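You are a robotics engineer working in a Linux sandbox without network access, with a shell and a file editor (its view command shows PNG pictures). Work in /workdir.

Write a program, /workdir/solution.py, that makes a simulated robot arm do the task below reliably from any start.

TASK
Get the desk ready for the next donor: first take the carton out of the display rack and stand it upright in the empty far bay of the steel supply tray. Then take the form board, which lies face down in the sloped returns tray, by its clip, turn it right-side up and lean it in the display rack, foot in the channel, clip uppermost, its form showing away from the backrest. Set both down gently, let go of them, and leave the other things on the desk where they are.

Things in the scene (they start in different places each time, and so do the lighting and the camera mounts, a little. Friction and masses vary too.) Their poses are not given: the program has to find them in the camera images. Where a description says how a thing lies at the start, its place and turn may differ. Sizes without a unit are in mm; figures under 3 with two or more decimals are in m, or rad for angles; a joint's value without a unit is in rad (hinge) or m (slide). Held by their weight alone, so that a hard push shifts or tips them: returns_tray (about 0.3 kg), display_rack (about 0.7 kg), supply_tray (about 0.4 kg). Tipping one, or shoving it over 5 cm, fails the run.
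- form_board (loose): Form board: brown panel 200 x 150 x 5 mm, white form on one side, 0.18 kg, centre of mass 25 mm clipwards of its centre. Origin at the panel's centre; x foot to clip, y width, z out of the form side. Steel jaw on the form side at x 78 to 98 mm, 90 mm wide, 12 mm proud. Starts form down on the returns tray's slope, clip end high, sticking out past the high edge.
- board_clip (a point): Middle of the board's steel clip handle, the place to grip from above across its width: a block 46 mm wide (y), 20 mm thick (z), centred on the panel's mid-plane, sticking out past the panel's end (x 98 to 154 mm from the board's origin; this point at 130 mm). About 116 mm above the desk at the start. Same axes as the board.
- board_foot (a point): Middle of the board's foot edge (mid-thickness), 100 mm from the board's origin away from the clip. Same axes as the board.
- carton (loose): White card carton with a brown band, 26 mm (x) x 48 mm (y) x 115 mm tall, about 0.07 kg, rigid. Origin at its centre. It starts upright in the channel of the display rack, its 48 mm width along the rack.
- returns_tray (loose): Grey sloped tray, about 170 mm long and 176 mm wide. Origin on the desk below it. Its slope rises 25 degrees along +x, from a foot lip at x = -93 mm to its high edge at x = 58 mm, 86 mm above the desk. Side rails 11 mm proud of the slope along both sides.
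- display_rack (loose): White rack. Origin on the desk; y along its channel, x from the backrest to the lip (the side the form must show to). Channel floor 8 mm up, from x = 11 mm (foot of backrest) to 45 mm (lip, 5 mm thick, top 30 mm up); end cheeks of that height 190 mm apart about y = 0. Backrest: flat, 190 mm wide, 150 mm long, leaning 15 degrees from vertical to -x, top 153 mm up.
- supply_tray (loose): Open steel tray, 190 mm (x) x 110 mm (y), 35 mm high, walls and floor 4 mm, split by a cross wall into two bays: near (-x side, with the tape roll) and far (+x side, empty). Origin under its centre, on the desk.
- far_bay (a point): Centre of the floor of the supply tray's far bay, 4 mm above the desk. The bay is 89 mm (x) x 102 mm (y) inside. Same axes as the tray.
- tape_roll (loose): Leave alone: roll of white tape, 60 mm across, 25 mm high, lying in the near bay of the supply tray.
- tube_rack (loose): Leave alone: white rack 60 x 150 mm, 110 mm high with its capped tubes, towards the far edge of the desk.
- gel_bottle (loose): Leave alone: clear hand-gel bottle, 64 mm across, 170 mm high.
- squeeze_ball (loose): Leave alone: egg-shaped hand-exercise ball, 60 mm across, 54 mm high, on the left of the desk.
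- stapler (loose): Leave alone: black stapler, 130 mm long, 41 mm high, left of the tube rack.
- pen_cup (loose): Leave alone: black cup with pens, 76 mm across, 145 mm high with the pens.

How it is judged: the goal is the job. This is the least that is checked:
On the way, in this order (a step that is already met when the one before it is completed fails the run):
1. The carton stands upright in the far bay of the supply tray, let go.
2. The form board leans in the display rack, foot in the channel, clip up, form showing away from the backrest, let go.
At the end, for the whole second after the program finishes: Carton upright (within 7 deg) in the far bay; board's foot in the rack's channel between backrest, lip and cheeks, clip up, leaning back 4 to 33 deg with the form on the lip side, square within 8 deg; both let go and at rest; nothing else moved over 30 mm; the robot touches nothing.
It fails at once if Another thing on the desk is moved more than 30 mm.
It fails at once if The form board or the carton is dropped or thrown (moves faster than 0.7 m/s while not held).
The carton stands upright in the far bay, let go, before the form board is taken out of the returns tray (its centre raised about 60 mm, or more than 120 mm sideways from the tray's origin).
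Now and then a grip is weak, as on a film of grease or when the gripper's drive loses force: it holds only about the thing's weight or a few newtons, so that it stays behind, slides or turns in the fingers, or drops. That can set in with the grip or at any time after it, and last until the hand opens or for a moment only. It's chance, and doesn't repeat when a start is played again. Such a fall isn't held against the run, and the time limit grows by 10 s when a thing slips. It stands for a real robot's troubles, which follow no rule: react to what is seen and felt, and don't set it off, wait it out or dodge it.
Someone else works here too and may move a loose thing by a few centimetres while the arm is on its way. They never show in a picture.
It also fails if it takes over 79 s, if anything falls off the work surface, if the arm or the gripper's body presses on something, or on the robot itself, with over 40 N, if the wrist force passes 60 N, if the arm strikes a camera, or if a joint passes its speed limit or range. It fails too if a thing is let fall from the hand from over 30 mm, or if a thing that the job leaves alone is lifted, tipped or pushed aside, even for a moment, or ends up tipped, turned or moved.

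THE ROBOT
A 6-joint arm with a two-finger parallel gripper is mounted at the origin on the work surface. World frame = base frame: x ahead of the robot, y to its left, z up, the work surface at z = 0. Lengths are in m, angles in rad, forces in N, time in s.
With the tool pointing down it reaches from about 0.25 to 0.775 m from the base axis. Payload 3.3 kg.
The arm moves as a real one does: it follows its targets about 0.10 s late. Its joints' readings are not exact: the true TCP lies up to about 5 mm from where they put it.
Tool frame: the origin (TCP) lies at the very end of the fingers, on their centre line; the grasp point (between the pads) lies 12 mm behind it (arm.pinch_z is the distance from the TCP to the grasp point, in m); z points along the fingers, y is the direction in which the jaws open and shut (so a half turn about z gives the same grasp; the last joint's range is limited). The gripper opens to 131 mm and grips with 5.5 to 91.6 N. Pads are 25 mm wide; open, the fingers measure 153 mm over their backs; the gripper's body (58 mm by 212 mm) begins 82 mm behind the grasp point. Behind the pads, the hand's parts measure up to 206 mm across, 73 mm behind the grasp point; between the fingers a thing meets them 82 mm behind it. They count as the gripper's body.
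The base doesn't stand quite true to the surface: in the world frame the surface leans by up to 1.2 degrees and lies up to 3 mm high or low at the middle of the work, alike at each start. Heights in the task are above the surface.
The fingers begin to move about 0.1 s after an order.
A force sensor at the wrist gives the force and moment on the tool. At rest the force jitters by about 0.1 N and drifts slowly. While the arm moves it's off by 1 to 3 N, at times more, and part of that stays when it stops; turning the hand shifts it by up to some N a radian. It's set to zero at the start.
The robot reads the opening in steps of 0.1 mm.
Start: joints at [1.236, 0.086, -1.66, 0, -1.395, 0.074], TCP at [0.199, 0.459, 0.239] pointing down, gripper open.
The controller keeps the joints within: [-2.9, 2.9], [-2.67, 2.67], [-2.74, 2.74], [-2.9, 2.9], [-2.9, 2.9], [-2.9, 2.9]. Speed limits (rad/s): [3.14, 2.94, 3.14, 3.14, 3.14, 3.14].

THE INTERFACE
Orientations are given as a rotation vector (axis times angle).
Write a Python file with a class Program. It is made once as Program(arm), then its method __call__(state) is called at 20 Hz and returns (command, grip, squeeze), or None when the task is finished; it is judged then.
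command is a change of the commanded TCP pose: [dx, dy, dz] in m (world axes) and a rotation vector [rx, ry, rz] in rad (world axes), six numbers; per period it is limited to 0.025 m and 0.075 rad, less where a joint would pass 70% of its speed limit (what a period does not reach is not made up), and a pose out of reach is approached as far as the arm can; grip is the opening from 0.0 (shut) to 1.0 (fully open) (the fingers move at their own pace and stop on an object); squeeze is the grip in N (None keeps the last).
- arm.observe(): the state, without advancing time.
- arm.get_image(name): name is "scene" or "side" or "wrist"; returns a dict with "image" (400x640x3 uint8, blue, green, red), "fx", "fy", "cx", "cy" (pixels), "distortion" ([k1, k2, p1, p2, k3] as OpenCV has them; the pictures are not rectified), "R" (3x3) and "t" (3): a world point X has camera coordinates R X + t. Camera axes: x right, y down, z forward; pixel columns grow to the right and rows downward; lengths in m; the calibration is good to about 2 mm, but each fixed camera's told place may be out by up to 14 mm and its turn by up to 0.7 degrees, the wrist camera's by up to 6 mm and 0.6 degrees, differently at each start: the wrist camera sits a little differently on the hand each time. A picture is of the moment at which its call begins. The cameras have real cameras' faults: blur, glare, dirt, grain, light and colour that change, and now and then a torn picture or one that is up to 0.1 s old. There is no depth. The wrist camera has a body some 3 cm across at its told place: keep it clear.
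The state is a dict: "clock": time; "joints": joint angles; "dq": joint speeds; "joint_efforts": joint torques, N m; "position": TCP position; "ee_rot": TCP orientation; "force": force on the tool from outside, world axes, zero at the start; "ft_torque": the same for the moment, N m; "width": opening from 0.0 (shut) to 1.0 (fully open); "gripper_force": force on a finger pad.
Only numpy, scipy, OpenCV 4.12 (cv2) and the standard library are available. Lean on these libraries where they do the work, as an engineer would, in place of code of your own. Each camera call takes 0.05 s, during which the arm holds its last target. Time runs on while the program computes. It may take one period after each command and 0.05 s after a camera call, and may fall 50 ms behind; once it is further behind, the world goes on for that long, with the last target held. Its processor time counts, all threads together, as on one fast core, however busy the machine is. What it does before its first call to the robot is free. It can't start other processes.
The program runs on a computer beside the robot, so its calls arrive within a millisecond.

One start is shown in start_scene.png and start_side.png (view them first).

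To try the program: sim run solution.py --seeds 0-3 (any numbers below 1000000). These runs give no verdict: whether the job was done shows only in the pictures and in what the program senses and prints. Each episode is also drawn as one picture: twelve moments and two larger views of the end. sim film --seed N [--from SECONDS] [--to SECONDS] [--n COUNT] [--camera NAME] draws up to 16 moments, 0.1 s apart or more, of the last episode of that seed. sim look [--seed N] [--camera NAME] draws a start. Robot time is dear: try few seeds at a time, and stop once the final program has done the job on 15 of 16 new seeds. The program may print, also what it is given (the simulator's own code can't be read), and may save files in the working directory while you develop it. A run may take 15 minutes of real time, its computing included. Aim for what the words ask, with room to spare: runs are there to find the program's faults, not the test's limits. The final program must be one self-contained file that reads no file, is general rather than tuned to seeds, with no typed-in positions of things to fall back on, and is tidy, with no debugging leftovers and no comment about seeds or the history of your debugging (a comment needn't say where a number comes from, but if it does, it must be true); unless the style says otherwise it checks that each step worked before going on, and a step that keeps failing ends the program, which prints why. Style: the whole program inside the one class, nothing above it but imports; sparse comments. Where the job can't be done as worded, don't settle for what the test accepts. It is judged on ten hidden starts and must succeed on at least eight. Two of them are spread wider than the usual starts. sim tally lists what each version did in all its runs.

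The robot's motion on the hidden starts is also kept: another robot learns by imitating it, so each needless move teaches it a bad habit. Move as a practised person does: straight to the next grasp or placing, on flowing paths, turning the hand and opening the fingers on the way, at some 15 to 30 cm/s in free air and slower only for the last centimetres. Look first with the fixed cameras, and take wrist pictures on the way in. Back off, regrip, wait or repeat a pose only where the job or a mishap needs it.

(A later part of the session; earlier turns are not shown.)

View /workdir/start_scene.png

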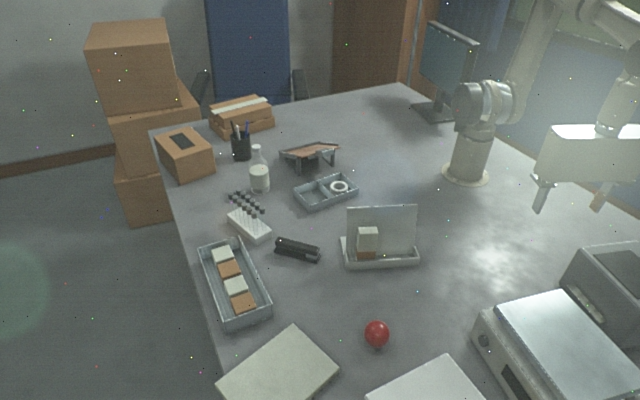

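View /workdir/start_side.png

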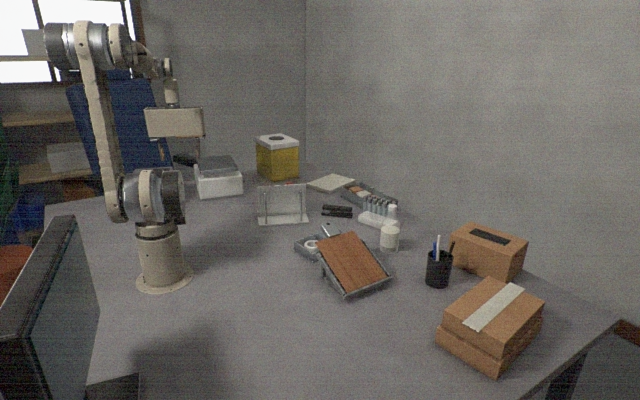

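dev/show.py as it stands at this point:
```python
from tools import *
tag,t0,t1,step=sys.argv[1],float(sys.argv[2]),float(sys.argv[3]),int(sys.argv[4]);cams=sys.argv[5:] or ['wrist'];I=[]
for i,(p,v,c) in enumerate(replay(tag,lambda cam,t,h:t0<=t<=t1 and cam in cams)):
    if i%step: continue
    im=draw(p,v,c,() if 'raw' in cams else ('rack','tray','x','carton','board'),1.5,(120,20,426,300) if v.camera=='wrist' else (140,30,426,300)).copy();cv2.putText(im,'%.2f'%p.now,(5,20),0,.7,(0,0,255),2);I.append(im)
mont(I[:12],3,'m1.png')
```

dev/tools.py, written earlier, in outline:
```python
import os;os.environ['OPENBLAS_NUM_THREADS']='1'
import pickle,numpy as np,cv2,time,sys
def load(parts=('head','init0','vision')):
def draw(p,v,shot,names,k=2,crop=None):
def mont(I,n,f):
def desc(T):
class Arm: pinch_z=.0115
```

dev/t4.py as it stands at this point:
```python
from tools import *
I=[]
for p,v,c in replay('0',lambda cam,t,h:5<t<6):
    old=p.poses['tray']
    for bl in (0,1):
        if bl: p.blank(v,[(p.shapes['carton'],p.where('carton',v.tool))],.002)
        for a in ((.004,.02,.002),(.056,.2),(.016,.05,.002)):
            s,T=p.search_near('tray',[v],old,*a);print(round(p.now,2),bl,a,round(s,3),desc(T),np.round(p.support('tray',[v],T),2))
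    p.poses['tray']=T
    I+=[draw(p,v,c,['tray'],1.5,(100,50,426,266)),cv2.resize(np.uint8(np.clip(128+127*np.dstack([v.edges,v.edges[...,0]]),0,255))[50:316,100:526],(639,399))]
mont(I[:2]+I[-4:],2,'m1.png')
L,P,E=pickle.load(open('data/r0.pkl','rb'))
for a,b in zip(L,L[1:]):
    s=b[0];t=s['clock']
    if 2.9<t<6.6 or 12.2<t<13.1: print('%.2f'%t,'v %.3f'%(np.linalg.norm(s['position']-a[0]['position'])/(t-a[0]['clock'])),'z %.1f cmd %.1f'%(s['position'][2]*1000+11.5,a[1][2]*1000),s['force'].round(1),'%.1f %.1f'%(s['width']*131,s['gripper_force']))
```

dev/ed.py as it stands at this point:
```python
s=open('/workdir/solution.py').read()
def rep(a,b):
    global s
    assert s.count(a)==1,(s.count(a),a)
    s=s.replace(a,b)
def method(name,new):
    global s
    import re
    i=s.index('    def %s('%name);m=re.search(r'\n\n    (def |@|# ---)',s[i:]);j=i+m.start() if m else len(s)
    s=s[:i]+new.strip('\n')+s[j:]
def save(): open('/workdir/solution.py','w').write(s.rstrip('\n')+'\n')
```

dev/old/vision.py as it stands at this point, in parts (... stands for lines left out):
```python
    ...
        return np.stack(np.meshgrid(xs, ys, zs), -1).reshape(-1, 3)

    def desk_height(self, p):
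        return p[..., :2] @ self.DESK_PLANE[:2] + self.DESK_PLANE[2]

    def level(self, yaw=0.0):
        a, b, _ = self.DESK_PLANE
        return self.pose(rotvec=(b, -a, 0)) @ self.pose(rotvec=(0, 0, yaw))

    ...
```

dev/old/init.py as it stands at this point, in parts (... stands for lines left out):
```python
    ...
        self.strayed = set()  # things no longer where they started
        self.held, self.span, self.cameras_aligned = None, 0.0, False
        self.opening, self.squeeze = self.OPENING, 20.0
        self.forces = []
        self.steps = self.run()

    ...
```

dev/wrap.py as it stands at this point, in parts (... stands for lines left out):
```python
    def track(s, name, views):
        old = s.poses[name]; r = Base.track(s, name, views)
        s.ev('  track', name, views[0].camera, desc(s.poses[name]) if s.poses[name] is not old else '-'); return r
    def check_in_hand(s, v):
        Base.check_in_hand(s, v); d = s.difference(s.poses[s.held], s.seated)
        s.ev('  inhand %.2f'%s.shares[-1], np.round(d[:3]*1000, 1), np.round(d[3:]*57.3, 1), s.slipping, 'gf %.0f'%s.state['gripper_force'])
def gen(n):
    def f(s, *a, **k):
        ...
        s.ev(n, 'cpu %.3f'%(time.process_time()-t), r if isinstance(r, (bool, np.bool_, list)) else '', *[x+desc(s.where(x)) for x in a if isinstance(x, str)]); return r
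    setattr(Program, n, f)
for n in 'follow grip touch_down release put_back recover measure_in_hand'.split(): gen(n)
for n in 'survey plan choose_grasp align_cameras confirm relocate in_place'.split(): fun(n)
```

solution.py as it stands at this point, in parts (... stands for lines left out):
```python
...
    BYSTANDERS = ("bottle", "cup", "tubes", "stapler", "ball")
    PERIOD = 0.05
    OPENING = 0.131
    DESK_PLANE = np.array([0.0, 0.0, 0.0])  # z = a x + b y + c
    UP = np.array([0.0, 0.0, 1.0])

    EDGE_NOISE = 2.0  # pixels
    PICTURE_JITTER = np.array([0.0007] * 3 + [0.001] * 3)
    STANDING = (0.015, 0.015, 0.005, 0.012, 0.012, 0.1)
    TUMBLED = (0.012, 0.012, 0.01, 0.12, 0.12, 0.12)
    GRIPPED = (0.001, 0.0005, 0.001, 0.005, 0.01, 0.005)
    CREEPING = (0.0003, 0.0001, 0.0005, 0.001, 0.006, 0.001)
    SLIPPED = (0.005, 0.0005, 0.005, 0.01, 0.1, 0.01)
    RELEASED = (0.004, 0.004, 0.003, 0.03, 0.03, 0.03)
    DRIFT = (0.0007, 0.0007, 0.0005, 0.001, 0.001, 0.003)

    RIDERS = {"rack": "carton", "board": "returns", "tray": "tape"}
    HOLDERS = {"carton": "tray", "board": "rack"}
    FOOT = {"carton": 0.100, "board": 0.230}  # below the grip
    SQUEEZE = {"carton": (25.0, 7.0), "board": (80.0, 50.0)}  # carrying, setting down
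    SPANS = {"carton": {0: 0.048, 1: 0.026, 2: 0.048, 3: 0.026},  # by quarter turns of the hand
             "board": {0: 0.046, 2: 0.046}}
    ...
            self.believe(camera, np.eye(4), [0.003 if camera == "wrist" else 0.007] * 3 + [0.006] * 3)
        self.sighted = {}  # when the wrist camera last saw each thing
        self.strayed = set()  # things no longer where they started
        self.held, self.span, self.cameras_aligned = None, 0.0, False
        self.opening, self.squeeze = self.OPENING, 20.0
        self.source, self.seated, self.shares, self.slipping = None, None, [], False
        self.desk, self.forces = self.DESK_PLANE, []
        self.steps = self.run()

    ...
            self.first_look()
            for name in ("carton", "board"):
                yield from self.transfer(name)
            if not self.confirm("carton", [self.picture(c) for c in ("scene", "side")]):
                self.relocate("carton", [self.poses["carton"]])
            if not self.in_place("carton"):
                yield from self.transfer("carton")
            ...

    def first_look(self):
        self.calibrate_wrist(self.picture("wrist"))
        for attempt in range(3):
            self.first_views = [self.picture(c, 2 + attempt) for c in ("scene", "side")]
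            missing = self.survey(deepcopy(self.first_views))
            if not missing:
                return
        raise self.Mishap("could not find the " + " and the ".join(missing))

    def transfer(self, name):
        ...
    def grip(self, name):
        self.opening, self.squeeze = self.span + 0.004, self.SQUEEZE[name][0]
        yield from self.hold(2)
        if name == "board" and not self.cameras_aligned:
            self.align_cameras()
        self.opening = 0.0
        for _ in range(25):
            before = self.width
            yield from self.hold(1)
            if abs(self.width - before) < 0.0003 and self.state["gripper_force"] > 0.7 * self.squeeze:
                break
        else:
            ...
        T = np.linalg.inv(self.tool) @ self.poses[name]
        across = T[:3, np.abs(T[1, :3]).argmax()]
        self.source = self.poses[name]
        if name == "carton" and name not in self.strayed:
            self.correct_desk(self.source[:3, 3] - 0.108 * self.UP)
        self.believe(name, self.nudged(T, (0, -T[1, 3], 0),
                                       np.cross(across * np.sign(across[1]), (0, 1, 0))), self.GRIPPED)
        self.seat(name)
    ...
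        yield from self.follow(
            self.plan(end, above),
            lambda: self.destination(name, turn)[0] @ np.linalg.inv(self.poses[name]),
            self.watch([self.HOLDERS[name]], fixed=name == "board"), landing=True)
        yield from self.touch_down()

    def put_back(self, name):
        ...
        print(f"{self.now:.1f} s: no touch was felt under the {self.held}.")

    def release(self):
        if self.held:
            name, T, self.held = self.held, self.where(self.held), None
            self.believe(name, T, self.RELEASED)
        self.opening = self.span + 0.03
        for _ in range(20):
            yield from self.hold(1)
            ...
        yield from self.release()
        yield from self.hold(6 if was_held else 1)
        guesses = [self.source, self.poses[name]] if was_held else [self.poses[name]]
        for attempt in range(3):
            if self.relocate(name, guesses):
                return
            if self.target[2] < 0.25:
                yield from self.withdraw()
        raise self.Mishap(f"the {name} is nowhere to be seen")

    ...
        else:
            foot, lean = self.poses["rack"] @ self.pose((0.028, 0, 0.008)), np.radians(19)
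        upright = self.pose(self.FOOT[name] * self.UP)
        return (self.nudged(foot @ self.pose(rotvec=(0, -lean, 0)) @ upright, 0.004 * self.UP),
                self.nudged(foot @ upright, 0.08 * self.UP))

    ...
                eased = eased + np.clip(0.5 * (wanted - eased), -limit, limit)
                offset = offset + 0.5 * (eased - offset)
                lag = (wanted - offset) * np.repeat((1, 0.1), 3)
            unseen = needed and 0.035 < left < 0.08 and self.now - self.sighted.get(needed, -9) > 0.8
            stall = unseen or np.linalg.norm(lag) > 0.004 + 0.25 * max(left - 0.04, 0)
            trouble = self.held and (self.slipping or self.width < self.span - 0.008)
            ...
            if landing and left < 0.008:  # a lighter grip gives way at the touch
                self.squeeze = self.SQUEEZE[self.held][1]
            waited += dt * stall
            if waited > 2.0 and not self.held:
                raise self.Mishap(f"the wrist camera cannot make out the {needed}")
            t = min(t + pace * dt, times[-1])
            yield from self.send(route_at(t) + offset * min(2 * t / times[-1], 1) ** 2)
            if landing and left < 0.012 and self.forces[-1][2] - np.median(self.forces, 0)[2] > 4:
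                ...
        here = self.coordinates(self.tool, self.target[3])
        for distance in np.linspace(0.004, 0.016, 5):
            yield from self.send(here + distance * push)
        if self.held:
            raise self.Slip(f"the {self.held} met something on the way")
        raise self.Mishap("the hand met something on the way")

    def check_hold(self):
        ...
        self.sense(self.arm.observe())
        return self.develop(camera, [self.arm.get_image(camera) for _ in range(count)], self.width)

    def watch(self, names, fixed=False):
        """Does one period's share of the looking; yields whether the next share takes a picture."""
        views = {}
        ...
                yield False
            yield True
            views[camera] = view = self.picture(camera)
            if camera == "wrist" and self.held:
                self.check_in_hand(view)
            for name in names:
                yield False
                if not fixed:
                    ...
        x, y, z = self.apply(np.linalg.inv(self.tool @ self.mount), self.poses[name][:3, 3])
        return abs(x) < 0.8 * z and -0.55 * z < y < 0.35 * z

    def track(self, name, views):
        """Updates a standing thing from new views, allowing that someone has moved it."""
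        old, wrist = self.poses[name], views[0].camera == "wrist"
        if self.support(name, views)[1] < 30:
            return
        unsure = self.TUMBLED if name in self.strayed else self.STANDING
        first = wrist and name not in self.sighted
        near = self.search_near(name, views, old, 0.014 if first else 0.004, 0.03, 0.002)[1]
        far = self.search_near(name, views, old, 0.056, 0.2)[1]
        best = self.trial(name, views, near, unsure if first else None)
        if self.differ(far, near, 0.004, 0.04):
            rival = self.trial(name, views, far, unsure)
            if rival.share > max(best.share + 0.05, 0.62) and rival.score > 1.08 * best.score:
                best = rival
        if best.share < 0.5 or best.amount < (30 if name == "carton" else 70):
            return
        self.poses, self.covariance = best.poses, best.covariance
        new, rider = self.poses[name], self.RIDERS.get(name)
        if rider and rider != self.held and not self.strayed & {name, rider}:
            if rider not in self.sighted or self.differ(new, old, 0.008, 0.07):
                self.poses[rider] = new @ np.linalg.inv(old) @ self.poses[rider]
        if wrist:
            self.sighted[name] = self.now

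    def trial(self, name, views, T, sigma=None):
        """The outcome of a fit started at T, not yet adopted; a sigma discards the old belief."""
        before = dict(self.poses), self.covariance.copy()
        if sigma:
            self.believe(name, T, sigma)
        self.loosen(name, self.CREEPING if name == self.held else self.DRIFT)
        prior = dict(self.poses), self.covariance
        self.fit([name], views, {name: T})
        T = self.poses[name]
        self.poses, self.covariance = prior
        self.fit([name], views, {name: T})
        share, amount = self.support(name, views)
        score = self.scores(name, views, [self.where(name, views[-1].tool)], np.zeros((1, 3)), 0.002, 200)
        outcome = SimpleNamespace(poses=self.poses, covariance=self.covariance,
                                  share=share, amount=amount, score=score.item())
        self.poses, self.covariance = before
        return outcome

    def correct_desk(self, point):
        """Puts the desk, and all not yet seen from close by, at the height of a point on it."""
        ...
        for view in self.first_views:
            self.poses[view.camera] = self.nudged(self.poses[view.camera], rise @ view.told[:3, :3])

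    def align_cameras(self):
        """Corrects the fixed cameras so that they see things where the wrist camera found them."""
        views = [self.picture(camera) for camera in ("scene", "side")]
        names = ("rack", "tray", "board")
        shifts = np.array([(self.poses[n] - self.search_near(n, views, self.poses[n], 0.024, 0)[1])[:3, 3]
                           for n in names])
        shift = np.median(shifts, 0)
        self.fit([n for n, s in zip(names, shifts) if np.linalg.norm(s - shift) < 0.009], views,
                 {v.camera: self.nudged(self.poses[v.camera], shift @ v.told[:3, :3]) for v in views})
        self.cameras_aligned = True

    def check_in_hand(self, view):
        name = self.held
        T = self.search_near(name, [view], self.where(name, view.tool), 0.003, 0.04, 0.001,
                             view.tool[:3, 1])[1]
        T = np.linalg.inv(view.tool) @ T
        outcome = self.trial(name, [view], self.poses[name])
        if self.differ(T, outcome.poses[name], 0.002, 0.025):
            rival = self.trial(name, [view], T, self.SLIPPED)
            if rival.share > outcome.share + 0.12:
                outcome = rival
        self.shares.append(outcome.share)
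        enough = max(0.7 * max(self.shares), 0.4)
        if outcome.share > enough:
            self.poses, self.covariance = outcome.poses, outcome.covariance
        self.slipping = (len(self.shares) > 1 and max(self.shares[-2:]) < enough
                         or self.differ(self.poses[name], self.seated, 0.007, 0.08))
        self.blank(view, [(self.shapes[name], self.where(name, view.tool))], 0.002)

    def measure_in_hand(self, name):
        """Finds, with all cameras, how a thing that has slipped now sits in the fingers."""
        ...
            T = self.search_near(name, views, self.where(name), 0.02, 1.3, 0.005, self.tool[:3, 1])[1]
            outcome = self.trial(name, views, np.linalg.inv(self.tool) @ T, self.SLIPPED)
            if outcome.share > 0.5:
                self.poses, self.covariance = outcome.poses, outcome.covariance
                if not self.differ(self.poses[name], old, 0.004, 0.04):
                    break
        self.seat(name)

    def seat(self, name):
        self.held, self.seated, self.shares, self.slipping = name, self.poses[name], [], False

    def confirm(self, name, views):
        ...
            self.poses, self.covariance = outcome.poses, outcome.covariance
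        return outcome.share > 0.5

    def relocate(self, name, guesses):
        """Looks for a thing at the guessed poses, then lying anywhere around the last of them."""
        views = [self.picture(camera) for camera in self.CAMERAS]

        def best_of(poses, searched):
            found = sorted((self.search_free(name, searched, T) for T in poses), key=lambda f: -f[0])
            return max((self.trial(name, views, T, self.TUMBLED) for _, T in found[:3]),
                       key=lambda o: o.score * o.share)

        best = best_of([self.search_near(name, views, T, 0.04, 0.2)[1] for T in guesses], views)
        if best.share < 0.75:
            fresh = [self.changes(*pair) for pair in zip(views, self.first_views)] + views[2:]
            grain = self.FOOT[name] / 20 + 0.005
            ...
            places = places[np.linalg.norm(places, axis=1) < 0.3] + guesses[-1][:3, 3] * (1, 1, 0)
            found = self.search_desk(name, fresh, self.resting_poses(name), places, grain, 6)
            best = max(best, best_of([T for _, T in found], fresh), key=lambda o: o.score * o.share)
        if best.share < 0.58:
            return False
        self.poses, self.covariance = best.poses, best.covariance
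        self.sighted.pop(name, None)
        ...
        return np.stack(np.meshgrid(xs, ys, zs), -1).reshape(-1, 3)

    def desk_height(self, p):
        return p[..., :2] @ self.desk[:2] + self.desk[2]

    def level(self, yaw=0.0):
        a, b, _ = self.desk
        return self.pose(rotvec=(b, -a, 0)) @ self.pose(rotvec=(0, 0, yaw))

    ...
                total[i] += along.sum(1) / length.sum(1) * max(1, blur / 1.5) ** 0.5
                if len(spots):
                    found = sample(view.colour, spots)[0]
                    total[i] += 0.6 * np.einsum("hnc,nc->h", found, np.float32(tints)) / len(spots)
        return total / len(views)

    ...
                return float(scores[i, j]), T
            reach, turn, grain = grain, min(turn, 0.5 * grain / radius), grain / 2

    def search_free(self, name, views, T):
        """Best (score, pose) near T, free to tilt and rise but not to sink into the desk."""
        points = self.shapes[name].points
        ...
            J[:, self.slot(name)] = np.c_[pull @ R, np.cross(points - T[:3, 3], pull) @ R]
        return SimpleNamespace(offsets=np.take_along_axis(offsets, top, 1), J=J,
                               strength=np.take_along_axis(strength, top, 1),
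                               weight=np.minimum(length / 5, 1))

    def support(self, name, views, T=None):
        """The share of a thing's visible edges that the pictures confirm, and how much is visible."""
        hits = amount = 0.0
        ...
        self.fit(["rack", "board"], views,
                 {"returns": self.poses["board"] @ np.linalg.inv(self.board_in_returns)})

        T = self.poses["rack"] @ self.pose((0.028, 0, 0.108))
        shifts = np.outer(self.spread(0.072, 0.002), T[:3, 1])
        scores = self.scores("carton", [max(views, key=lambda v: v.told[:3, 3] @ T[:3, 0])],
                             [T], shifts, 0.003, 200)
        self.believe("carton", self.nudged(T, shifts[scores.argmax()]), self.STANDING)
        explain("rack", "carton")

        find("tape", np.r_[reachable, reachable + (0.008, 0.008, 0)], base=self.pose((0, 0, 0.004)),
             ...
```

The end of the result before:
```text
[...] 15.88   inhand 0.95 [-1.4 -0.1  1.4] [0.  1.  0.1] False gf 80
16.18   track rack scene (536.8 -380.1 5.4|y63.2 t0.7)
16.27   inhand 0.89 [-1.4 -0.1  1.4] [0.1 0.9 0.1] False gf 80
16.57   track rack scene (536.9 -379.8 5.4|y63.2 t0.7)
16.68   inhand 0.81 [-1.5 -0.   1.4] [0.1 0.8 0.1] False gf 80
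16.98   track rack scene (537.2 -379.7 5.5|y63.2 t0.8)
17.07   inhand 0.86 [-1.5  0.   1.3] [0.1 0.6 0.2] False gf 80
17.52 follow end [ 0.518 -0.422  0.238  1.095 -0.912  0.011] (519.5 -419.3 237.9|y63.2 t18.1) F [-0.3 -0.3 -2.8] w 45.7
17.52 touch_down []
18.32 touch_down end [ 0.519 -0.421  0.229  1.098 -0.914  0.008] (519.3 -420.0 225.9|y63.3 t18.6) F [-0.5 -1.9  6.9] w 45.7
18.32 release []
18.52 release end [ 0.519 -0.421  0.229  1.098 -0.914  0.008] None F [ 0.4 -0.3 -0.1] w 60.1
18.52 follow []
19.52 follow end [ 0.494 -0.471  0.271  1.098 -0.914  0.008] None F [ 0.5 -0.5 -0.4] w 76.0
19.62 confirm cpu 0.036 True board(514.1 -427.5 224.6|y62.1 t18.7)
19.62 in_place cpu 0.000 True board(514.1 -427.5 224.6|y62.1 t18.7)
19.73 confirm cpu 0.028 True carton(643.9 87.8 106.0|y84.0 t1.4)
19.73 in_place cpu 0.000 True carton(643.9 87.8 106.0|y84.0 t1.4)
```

```bash
cd /workdir; python3 dev/show.py 2 2.2 3.7 1; cp m1.png m2.png; python3 dev/show.py 1 12.6 19 3 wrist scene side; cat > dev/tr.py <<'E'
from tools import *
L,P,E=pickle.load(open(f'data/r{sys.argv[1]}.pkl','rb'))
for a,b in zip(L,L[1:]):
    s=b[0];t=s['clock']
    if float(sys.argv[2])<t<float(sys.argv[3]): print('%.2f'%t,'v %.3f'%(np.linalg.norm(s['position']-a[0]['position'])/(t-a[0]['clock'])),(s['position']*1000).round(1),'cmd %.1f'%(a[1][2]*1000),s['force'].round(1),s['ft_torque'].round(2),'%.1f %.1f'%(s['width']*131,s['gripper_force']))
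E
python3 dev/tr.py 3 8.7 10;python3 dev/tr.py 3 17.5 18.6; python3 dev/tr.py 1 12.5 14.2
```

View /workdir/m2.png

View /workdir/m1.png

```text
8.72 v 0.033 [644.6  85.8 108.7] cmd 117.2 [ 0.3  0.2 -1.7] [-0.02  0.01 -0.  ] 48.2 7.0
8.78 v 0.027 [644.6  86.  107.3] cmd 116.2 [-0.4  0.5 -1.3] [-0.02 -0.    0.  ] 48.2 7.0
8.82 v 0.022 [644.6  86.  106.2] cmd 115.9 [-0.6  0.1 -1.6] [-0.03 -0.01  0.  ] 48.2 7.0
8.88 v 0.016 [644.5  86.  105.4] cmd 115.1 [-0.4 -0.3 -1.4] [-0.02  0.01  0.  ] 48.2 7.0
8.93 v 0.012 [644.5  86.  104.8] cmd 114.3 [-0.1 -0.2 -1.2] [-0.01  0.    0.01] 48.2 7.0
8.97 v 0.012 [644.6  86.  104.2] cmd 113.5 [ 0.4 -0.1 -1. ] [-0.02 -0.01 -0.  ] 48.2 7.0
9.03 v 0.014 [644.7  86.  103.4] cmd 112.7 [ 0.3  0.2 -1.2] [-0.01 -0.01  0.01] 48.2 7.0
9.07 v 0.017 [644.6  86.  102.6] cmd 111.9 [ 0.1  0.5 -1.2] [-0.01  0.    0.01] 48.2 7.0
9.12 v 0.018 [644.6  86.  101.7] cmd 111.1 [ 0.1 -0.2 -1.3] [-0.01 -0.   -0.01] 48.2 7.0
9.18 v 0.018 [644.5  86.  100.8] cmd 110.3 [-0.1 -0.1 -0.8] [-0.02 -0.   -0.  ] 48.2 7.0
9.22 v 0.018 [644.5  85.9 100. ] cmd 109.5 [-0.2  0.1 -1.3] [-0.02  0.   -0.  ] 48.2 7.0
9.28 v 0.017 [644.5  85.9  99.1] cmd 108.7 [-0.6 -0.4 -1.3] [-0.03  0.    0.  ] 48.2 7.0
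9.32 v 0.017 [644.5  85.9  98.3] cmd 107.9 [-0.6 -0.4 -1.1] [-0.02 -0.    0.  ] 48.2 7.0
9.38 v 0.016 [644.5  85.9  97.4] cmd 107.1 [-0.7  0.1 -1.1] [-0.01  0.    0.  ] 48.2 7.0
9.43 v 0.016 [644.5  85.9  96.6] cmd 106.3 [-0.7 -0.1 -1.1] [-0.02  0.   -0.  ] 48.2 7.0
9.47 v 0.016 [644.5  85.9  95.8] cmd 105.5 [-0.4 -0.4 -1. ] [-0.01  0.01  0.01] 48.2 7.0
9.53 v 0.016 [644.4  85.9  95. ] cmd 104.7 [-0.2 -0.4 -0.8] [-0.01  0.    0.  ] 48.2 7.0
9.57 v 0.016 [644.4  85.9  94.2] cmd 103.9 [-0.1 -0.3 -0.7] [-0.01  0.    0.  ] 48.2 7.0
9.62 v 0.016 [644.5  85.9  93.4] cmd 103.1 [-0.2 -0.  -0.9] [-0.02  0.    0.01] 48.2 7.0
9.68 v 0.012 [644.5  86.   92.8] cmd 102.3 [-1.4  0.8 10.4] [ 0.27  0.38 -0.  ] 48.2 7.0
9.72 v 0.003 [644.6  86.   92.8] cmd 104.3 [-2.2  1.  11.9] [0.26 0.51 0.02] 48.2 7.0
9.78 v 0.001 [644.6  86.1  92.8] cmd 104.3 [-2.   0.8 11.8] [0.19 0.47 0.02] 48.2 7.0
9.82 v 0.000 [644.6  86.1  92.8] cmd 104.3 [-2.   0.8 11.5] [0.19 0.46 0.02] 48.2 7.0
9.88 v 0.002 [644.6  86.1  92.7] cmd 104.3 [0.3 0.  1.1] [ 0.   -0.05  0.01] 53.2 0.0
9.93 v 0.001 [644.5  86.1  92.7] cmd 104.3 [ 0.4 -0.   0.5] [-0.01 -0.04  0.01] 62.6 0.0
17.52 v 0.026 [ 523.  -412.2  233.3] cmd 237.9 [-0.3 -0.3 -2.8] [-1.32  0.65  0.01] 45.7 50.0
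17.57 v 0.021 [ 522.8 -412.7  232.4] cmd 237.1 [-0.5 -0.  -2.2] [-1.31  0.64  0.02] 45.7 50.0
17.62 v 0.020 [ 522.7 -413.1  231.5] cmd 236.3 [-0.3 -0.7 -2.3] [-1.32  0.62 -0.01] 45.7 50.0
17.68 v 0.016 [ 522.6 -413.3  230.7] cmd 235.5 [ 0.  -0.8 -2.3] [-1.35  0.67  0.02] 45.7 50.0
17.73 v 0.008 [ 522.5 -413.2  230.3] cmd 234.7 [ 0.4 -0.2 -2. ] [-1.32  0.65  0.01] 45.7 50.0
17.77 v 0.004 [ 522.5 -413.2  230.2] cmd 233.9 [ 0.3  0.1 -2.1] [-1.3   0.63  0.02] 45.7 50.0
17.82 v 0.004 [ 522.5 -413.2  230. ] cmd 233.1 [-0.2  0.2 -2.3] [-1.3   0.64  0.01] 45.7 50.0
17.88 v 0.006 [ 522.5 -413.2  229.7] cmd 232.3 [-0.  -0.1 -1.8] [-1.3   0.62  0.  ] 45.7 50.0
17.93 v 0.012 [ 522.5 -413.1  229.1] cmd 231.5 [ 0.2  0.2 -1.7] [-1.26  0.63  0.02] 45.7 50.0
17.98 v 0.023 [ 522.7 -413.1  228. ] cmd 230.7 [ 0.3 -0.1 -1.8] [-1.31  0.62  0.01] 45.7 50.0
18.02 v 0.025 [ 522.9 -413.1  226.7] cmd 229.9 [ 0.  -0.6 -1.7] [-1.31  0.63  0.01] 45.7 50.0
18.07 v 0.025 [ 523.  -413.   225.5] cmd 229.1 [-0.3 -0.1 -2.2] [-1.31  0.65  0.01] 45.7 50.0
18.12 v 0.022 [ 523.  -412.9  224.4] cmd 228.3 [-0.3 -0.6 -2. ] [-1.32  0.64  0.02] 45.7 50.0
18.18 v 0.021 [ 523.1 -412.8  223.4] cmd 227.5 [ 0.7 -0.8 -2. ] [-1.31  0.63  0.01] 45.7 50.0
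18.23 v 0.022 [ 522.9 -412.9  222.3] cmd 226.7 [ 0.6 -0.5 -1.8] [-1.3   0.63  0.01] 45.7 50.0
18.27 v 0.015 [ 522.9 -412.9  221.5] cmd 225.9 [-0.3 -1.3  4. ] [-0.42 -0.03 -0.01] 45.7 50.0
18.32 v 0.004 [ 522.9 -412.9  221.4] cmd 228.6 [-0.5 -1.9  6.9] [-0.   -0.26 -0.03] 45.7 50.0
18.38 v 0.000 [ 522.9 -412.9  221.4] cmd 228.6 [-0.3 -1.9  6.7] [-0.01 -0.26 -0.04] 45.7 50.0
18.43 v 0.000 [ 522.9 -412.9  221.4] cmd 228.6 [-0.5 -2.1  6.9] [-0.02 -0.27 -0.04] 45.7 50.0
18.48 v 0.002 [ 522.8 -412.9  221.3] cmd 228.6 [ 0.  -0.5  0. ] [-0.95  0.45  0.01] 50.8 0.0
18.52 v 0.001 [ 522.8 -412.9  221.3] cmd 228.6 [ 0.4 -0.3 -0.1] [-0.96  0.47 -0.  ] 60.1 0.0
18.57 v 0.000 [ 522.8 -412.9  221.3] cmd 229.5 [ 0.3 -0.4 -0.3] [-0.96  0.47  0.  ] 69.8 0.0
12.59 v 0.310 [551.5 212.8 300.4] cmd 318.0 [-0.9  0.7 -0.6] [ 0.24  0.06 -0.06] 45.5 79.9
12.64 v 0.246 [548.3 202.4 306.1] cmd 323.4 [ 0.9  1.6 -0.4] [ 0.47 -0.22  0.01] 45.5 79.9
12.69 v 0.263 [544.8 190.8 311. ] cmd 331.2 [ 0.2  2.7 -0.6] [ 0.55 -0.26 -0.01] 45.5 79.9
12.79 v 0.306 [534.3 164.4 322.2] cmd 338.6 [-2.5 -1.3 -0.2] [ 0.12  0.14 -0.04] 45.5 79.9
12.84 v 0.247 [530.8 153.6 327.1] cmd 343.4 [ 1.1  2.2 -0.6] [ 0.28 -0.16  0.02] 45.5 79.9
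12.89 v 0.269 [527.1 141.4 331.5] cmd 350.2 [ 2.2  2.5 -1.8] [ 0.36 -0.19 -0.01] 45.5 79.9
12.99 v 0.302 [516.5 114.9 341.3] cmd 356.8 [-0.5 -1.4 -0.8] [-0.    0.18 -0.02] 45.5 79.9
13.04 v 0.249 [513.  103.8 345.7] cmd 361.0 [-0.1  1.8 -0.1] [ 0.09 -0.08  0.  ] 45.5 79.9
13.09 v 0.274 [508.9  91.4 349.8] cmd 367.1 [ 0.8  4.9 -2.2] [ 0.16 -0.1  -0.  ] 45.5 79.9
13.19 v 0.297 [498.8  64.9 358.5] cmd 373.8 [-1.4  1.4 -0.9] [-0.12  0.19  0.01] 45.5 79.9
13.24 v 0.253 [495.6  53.3 362.6] cmd 378.6 [ 1.9  2.4 -2. ] [-0.1   0.06  0.02] 45.5 79.9
13.29 v 0.286 [492.3  40.2 367.2] cmd 384.5 [ 2.4  3.9 -2.3] [-0.02 -0.09 -0.02] 45.5 79.9
13.39 v 0.310 [482.5  12.4 376.4] cmd 389.6 [-1.3  1.7 -2.4] [-0.3   0.21  0.01] 45.5 79.9
13.44 v 0.262 [478.4   0.4 379.9] cmd 392.6 [-1.  -0.3 -2.4] [-0.34  0.08  0.01] 45.5 79.9
13.49 v 0.290 [473.5 -12.8 383.4] cmd 396.4 [-1.2  1.1 -1.8] [-0.26  0.09  0.01] 45.5 79.9
13.59 v 0.297 [463.7 -40.3 389.2] cmd 399.5 [-0.3 -0.9 -2.3] [-0.51  0.18 -0.02] 45.5 79.9
13.64 v 0.259 [459.  -52.1 391.4] cmd 401.0 [ 1.7  1.1 -2.4] [-0.55  0.12 -0.01] 45.5 79.9
13.69 v 0.285 [452.7 -64.8 393.5] cmd 402.3 [ 1.3  1.  -3.2] [-0.48  0.23  0.04] 45.5 79.9
13.79 v 0.294 [442.4 -92.2 395.7] cmd 402.1 [ 1.  -0.9 -1.9] [-0.77  0.28 -0.02] 45.5 79.9
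13.84 v 0.255 [ 438.1 -104.2  395.9] cmd 401.0 [ 1.5  0.8 -3.5] [-0.76  0.24  0.  ] 45.5 79.9
13.89 v 0.280 [ 432.9 -117.2  396.3] cmd 397.3 [ 0.9 -0.1 -1.4] [-0.66  0.28  0.03] 45.5 79.9
13.99 v 0.295 [ 423.9 -145.1  392.4] cmd 394.3 [ 0.8 -2.1 -2.6] [-1.17  0.39 -0.05] 45.5 79.9
14.04 v 0.220 [ 420.2 -155.1  389.8] cmd 393.3 [ 0.1 -2.2 -1.9] [-1.19  0.41 -0.01] 45.5 79.9
14.09 v 0.183 [ 416.8 -163.5  388. ] cmd 393.3 [-0.7 -2.  -2.5] [-1.24  0.51  0.05] 45.5 79.9
14.19 v 0.099 [ 414.2 -172.6  385.5] cmd 393.3 [ 0.4 -2.7 -2.1] [-1.33  0.48 -0.  ] 45.5 79.9
```

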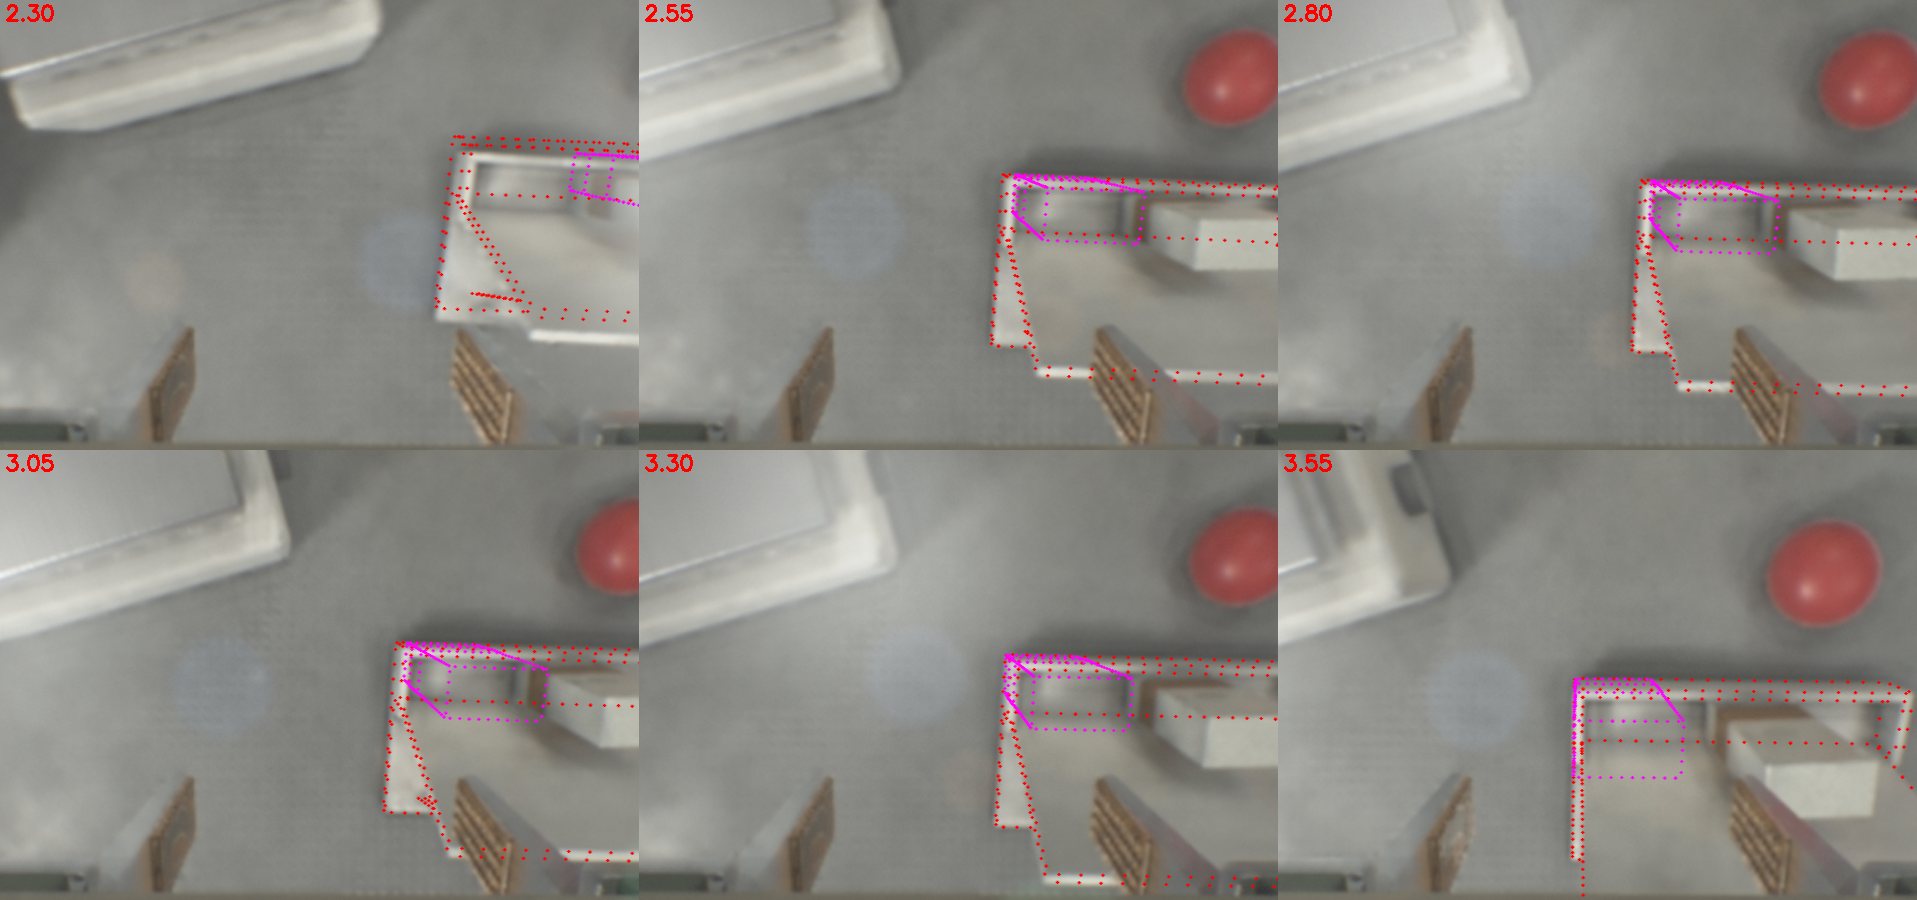

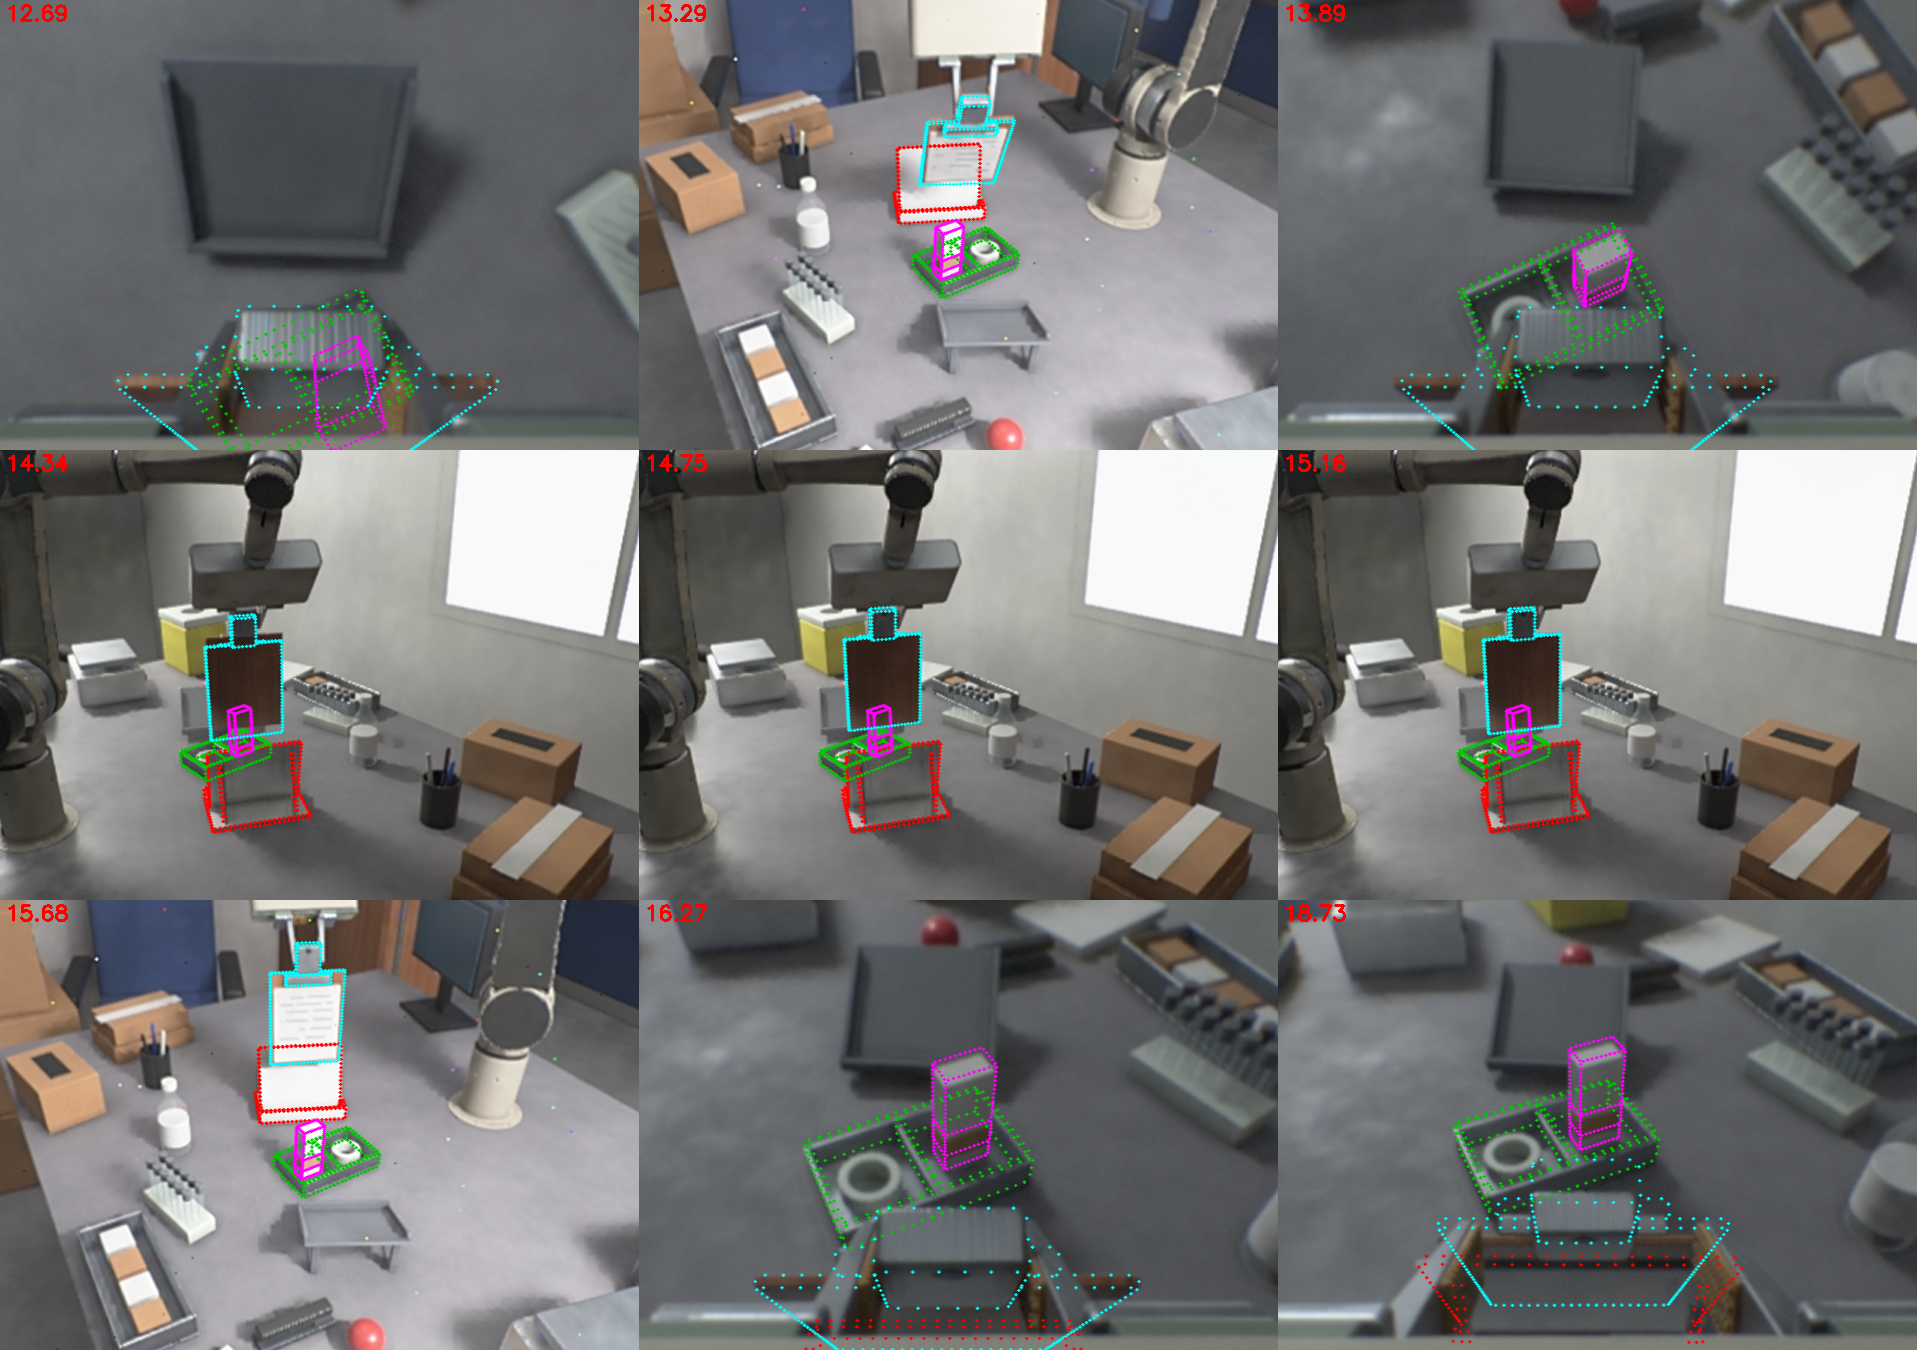

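```bash
cd /workdir; cat > dev/t4.py <<'E'
from tools import *
I=[]
for tag,a,b in (('1',14.3,15.3),('3',16.5,17.5),('0',11.9,14.1)):
  for p,v,c in replay(tag,lambda cam,t,h:a<t<b and cam=='scene'):
    im=cv2.remap(c['image'],*p.rectifiers['scene'],cv2.INTER_LINEAR);P,_=p.projection(v)
    H=P@p.where('board',v.tool)@np.array([[0,0,.0025],[.0005,0,-.1],[0,-.0005,.04],[0,0,1]])
    I.append(cv2.warpPerspective(im,H,(400,600),flags=cv2.WARP_INVERSE_MAP|cv2.INTER_CUBIC))
mont([I[1],I[2],I[-3],I[-2]],4,'m1.png')
E
python3 dev/t4.py; cd dev; python3 - <<'E'
from ed import *
import ed
rep('np.array([0.0, 0.0, 0.0])  # z = a x + b y + c','np.array([-0.016, 0.001, 0.0115])  # the surface leans: z = a x + b y + c')
rep('self.desk[:2] + self.desk[2]','self.DESK_PLANE[:2] + self.DESK_PLANE[2]');rep('a, b, _ = self.desk','a, b, _ = self.DESK_PLANE')
rep('self.desk, self.forces = self.DESK_PLANE, []','self.forces = []')
rep('''        if name == "carton" and name not in self.strayed:
            self.correct_desk(self.source[:3, 3] - 0.108 * self.UP)
''','')
method('correct_desk','@@');rep('@@\n\n','')
rep('STANDING = (0.015, 0.015, 0.005, 0.012, 0.012, 0.1)','STANDING = (0.015, 0.015, 0.002, 0.008, 0.008, 0.1)')
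rep('DRIFT = (0.0007, 0.0007, 0.0005, 0.001, 0.001, 0.003)','DRIFT = (0.0007, 0.0007, 0.0003, 0.0005, 0.0005, 0.003)')
rep('CREEPING = (0.0003, 0.0001, 0.0005, 0.001, 0.006, 0.001)','CREEPING = (0.0003, 0.0001, 0.0003, 0.001, 0.005, 0.001)')
rep('(25.0, 7.0)','(35.0, 7.0)')
rep('''        if name == "board" and not self.cameras_aligned:
            self.align_cameras()''','''        self.align_cameras()''')
rep('self.held, self.span, self.cameras_aligned = None, 0.0, False','self.held, self.span = None, 0.0')
rep('''            if abs(self.width - before) <''','''            if self.width < self.span - 0.005:
                break
            if abs(self.width - before) <''')
method('align_cameras','''
    def align_cameras(self):
        """Corrects the fixed cameras so that they see things where the wrist camera found them."""
        names = [n for n in ("rack", "tray", "board") if n not in self.strayed]
        if not self.sighted.keys() & names:
            return
        views = self.fixed_views()
        shifts = {n: (self.poses[n] - self.search_near(n, views, self.poses[n], 0.024, 0, 0.006)[1])[:3, 3]
                  for n in names}
        shift = np.median([shifts[n] for n in names if n in self.sighted], 0)
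        guesses = {v.camera: self.nudged(self.poses[v.camera], shift @ v.told[:3, :3]) for v in views}
        for name in self.solids:
            if not self.sighted.keys() & {name, self.CARRIERS.get(name)}:
                (guesses if name in self.TRACKED else self.poses)[name] = self.nudged(self.poses[name], shift)
        self.fit([n for n in names if np.linalg.norm(shifts[n] - shift * (n in self.sighted)) < 0.009],
                 views, guesses)
''')
rep('RIDERS = {"rack": "carton", "board": "returns", "tray": "tape"}','CARRIERS = {"carton": "rack", "returns": "board", "tape": "tray"}  # what moves with what')
rep('''    def watch(''','''    def fixed_views(self, count=1):
        return [self.picture(camera, count) for camera in ("scene", "side")]

    def watch(''')
rep('[self.picture(c, 2 + attempt) for c in ("scene", "side")]','self.fixed_views(2 + attempt)')
rep('[self.picture(c) for c in ("scene", "side")]','self.fixed_views()')
method('track','''
    def track(self, name, views):
        """Updates a standing thing from new views, allowing that someone has moved it."""
        old, wrist = self.poses[name], views[0].camera == "wrist"
        least = 30 if name == "carton" else 70
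        if wrist and self.exposure(name, views[0]) < 0.55 or self.support(name, views)[1] < least:
            return
        unsure = self.TUMBLED if name in self.strayed else self.STANDING
        first = wrist and name not in self.sighted
        near = self.search_near(name, views, old, 0.014 if first else 0.004, 0.03, 0.002)[1]
        if name == "carton" and name not in self.strayed:
            far = self.search_channel(views)
        else:
            far = self.search_near(name, views, old, 0.056, 0.2)[1]
        best = self.trial(name, views, near, unsure if first else None)
        if self.differ(far, near, 0.004, 0.04):
            rival = self.trial(name, views, far, unsure)
            if (rival.share > max(best.share + 0.03, 0.62) and rival.score > 1.08 * best.score
                    and rival.brown > 0.2):
                best = rival
        if best.share < 0.5 or best.amount < least or first and best.brown < 0.15:
            return
        self.adopt(best)
        new = self.poses[name]
        for rider, carrier in self.CARRIERS.items():
            if carrier == name and rider != self.held and not self.strayed & {name, rider}:
                if rider not in self.sighted or self.differ(new, old, 0.008, 0.07):
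                    self.poses[rider] = new @ np.linalg.inv(old) @ self.poses[rider]
        if wrist:
            self.sighted[name] = self.now

    def exposure(self, name, view):
        """The share of a thing's outline that is in the picture and not behind anything."""
        edges = self.measure_edges(name, view)
        return edges.exposed if edges else 0.0

    def adopt(self, outcome):
        self.poses, self.covariance = outcome.poses, outcome.covariance
''')
rep('weight=np.minimum(length / 5, 1))','weight=np.minimum(length / 5, 1), exposed=seen.mean())')
rep('''share=share, amount=amount, score=score.item())''','''share=share, amount=amount, score=score.item(),
                                  brown=self.brownness(name, views))''')
rep('''    def support(''','''    def brownness(self, name, views):
        """How brown a thing's brown parts look in the best view; 1 if none face a camera."""
        found = []
        for view in views:
            P, eye = self.projection(view)
            _, _, spots, tints = self.outline(self.shapes[name], self.where(name, view.tool), eye)
            h = self.apply(P, spots[tints[:, 0] > 0])
            if len(h):
                found.append(cv2.remap(view.colour, np.float32([h[:, :2] / h[:, 2:]]), None,
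                                       cv2.INTER_LINEAR)[..., 0].mean())
        return max(found, default=1.0)

    def support(''')
rep('''        T = self.poses["rack"] @ self.pose((0.028, 0, 0.108))
        shifts = np.outer(self.spread(0.072, 0.002), T[:3, 1])
        scores = self.scores("carton", [max(views, key=lambda v: v.told[:3, 3] @ T[:3, 0])],
                             [T], shifts, 0.003, 200)
        self.believe("carton", self.nudged(T, shifts[scores.argmax()]), self.STANDING)
''','''        front = max(views, key=lambda view: view.told[:3, 3] @ self.poses["rack"][:3, 0])
        self.believe("carton", self.search_channel([front]), self.STANDING)
''')
rep('''    def search_free''','''    def search_channel(self, views):
        """The carton's best pose along the rack's channel."""
        T = self.poses["rack"] @ self.pose((0.028, 0, 0.108))
        shifts = self.grid(self.spread(0.003, 0.003), self.spread(0.072, 0.002)) @ T[:3, :3].T
        T = self.nudged(T, shifts[self.scores("carton", views, [T], shifts, 0.003, 200).argmax()])
        return self.search_near("carton", views, T, 0.002, 0.08, 0.001)[1]

    def search_free''')
rep('''np.einsum("hnc,nc->h", found, np.float32(tints)) / len(spots)''','''found.reshape(len(shifts), -1) @ np.float32(tints).ravel() / len(spots)''')
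method('check_in_hand','''
    def check_in_hand(self, view):
        """Follows slow creep in the fingers, and flags a slip when the thing is not where it was."""
        name = self.held
        outcome = self.trial(name, [view], self.poses[name])
        if outcome.amount < 20:
            return
        wrist = view.camera == "wrist"
        shares = self.shares[wrist]
        shares.append(outcome.share)
        enough = 0.68 * max(np.median(shares), 0.7)
        if outcome.share > max(enough, 0 if wrist else 0.75):
            self.adopt(outcome)
        doubts = 2 if wrist else 3
        if (len(shares) >= doubts and max(shares[-doubts:]) < enough
                or self.differ(self.poses[name], self.seated, 0.007, 0.08)):
            self.slipping = True
''')
rep('name, self.poses[name], [], False','name, self.poses[name], ([], []), False');rep('None, None, [], False','None, None, ([], []), False')
rep('''            if camera == "wrist" and self.held:
                self.check_in_hand(view)
''','''            if self.held:
                self.check_in_hand(view)
                self.blank(view, [(self.shapes[self.held], self.where(self.held, view.tool))], 0.002)
''')
ed.s=ed.s.replace('''    self.poses, self.covariance = outcome.poses, outcome.covariance
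                if not''','''    self.adopt(outcome)
                if not''').replace('''    self.poses, self.covariance = outcome.poses, outcome.covariance
        return outcome.share''','''    self.adopt(outcome)
        return outcome.share''').replace('self.poses, self.covariance = best.poses, best.covariance','self.adopt(best)')
rep('if best.share < 0.75:','if best.share < 0.75 or best.brown < 0.3:');rep('if best.share < 0.58:','if best.share < 0.58 or best.brown < 0.2:')
rep('''            if waited > 2.0 and not self.held:
                raise self.Mishap(f"the wrist camera cannot make out the {needed}")
''','''            if unseen and waited > 1.2:
                if not self.held:
                    raise self.Mishap(f"the wrist camera cannot make out the {needed}")
                self.track(needed, self.fixed_views())
                needed = None
''')
rep('''fixed=name == "board"), landing=True)''','''fixed=name == "board"),
            "tray" if name == "carton" else None, landing=True)''')
rep('self.sighted.get(needed, -9) > 0.8','self.sighted.get(needed, -9) > 1.0')
rep('0.035 < left < 0.08','0.035 < left < 0.065')
rep('''        for attempt in range(3):
            if self.relocate(name, guesses):
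                return
            if self.target[2] < 0.25:
                yield from self.withdraw()
''','''        if not was_held:
            yield from self.withdraw()
        for _ in range(2):
            views = self.fixed_views()
            for holder in self.HOLDERS.values():
                self.track(holder, views)
            if self.relocate(name, guesses, views):
                return
            yield from self.withdraw()
''')
rep('''def relocate(self, name, guesses):''','''def relocate(self, name, guesses, fixed):''')
rep('''        views = [self.picture(camera) for camera in self.CAMERAS]

        def best_of''','''        views = fixed + [self.picture("wrist")]

        def best_of''')
rep('self.relocate("carton", [self.poses["carton"]])','self.relocate("carton", [self.poses["carton"]], self.fixed_views())')
rep('@ upright, 0.004 * self.UP)','@ upright, 0.003 * self.UP)')
save()
s=open('wrap.py').read()
s=s.replace("'  inhand %.2f'%s.shares[-1],","'  inhand', v.camera, np.round(s.shares[v.camera=='wrist'][-1:],2),")
open('wrap.py','w').write(s)
E
```

View /workdir/m1.png

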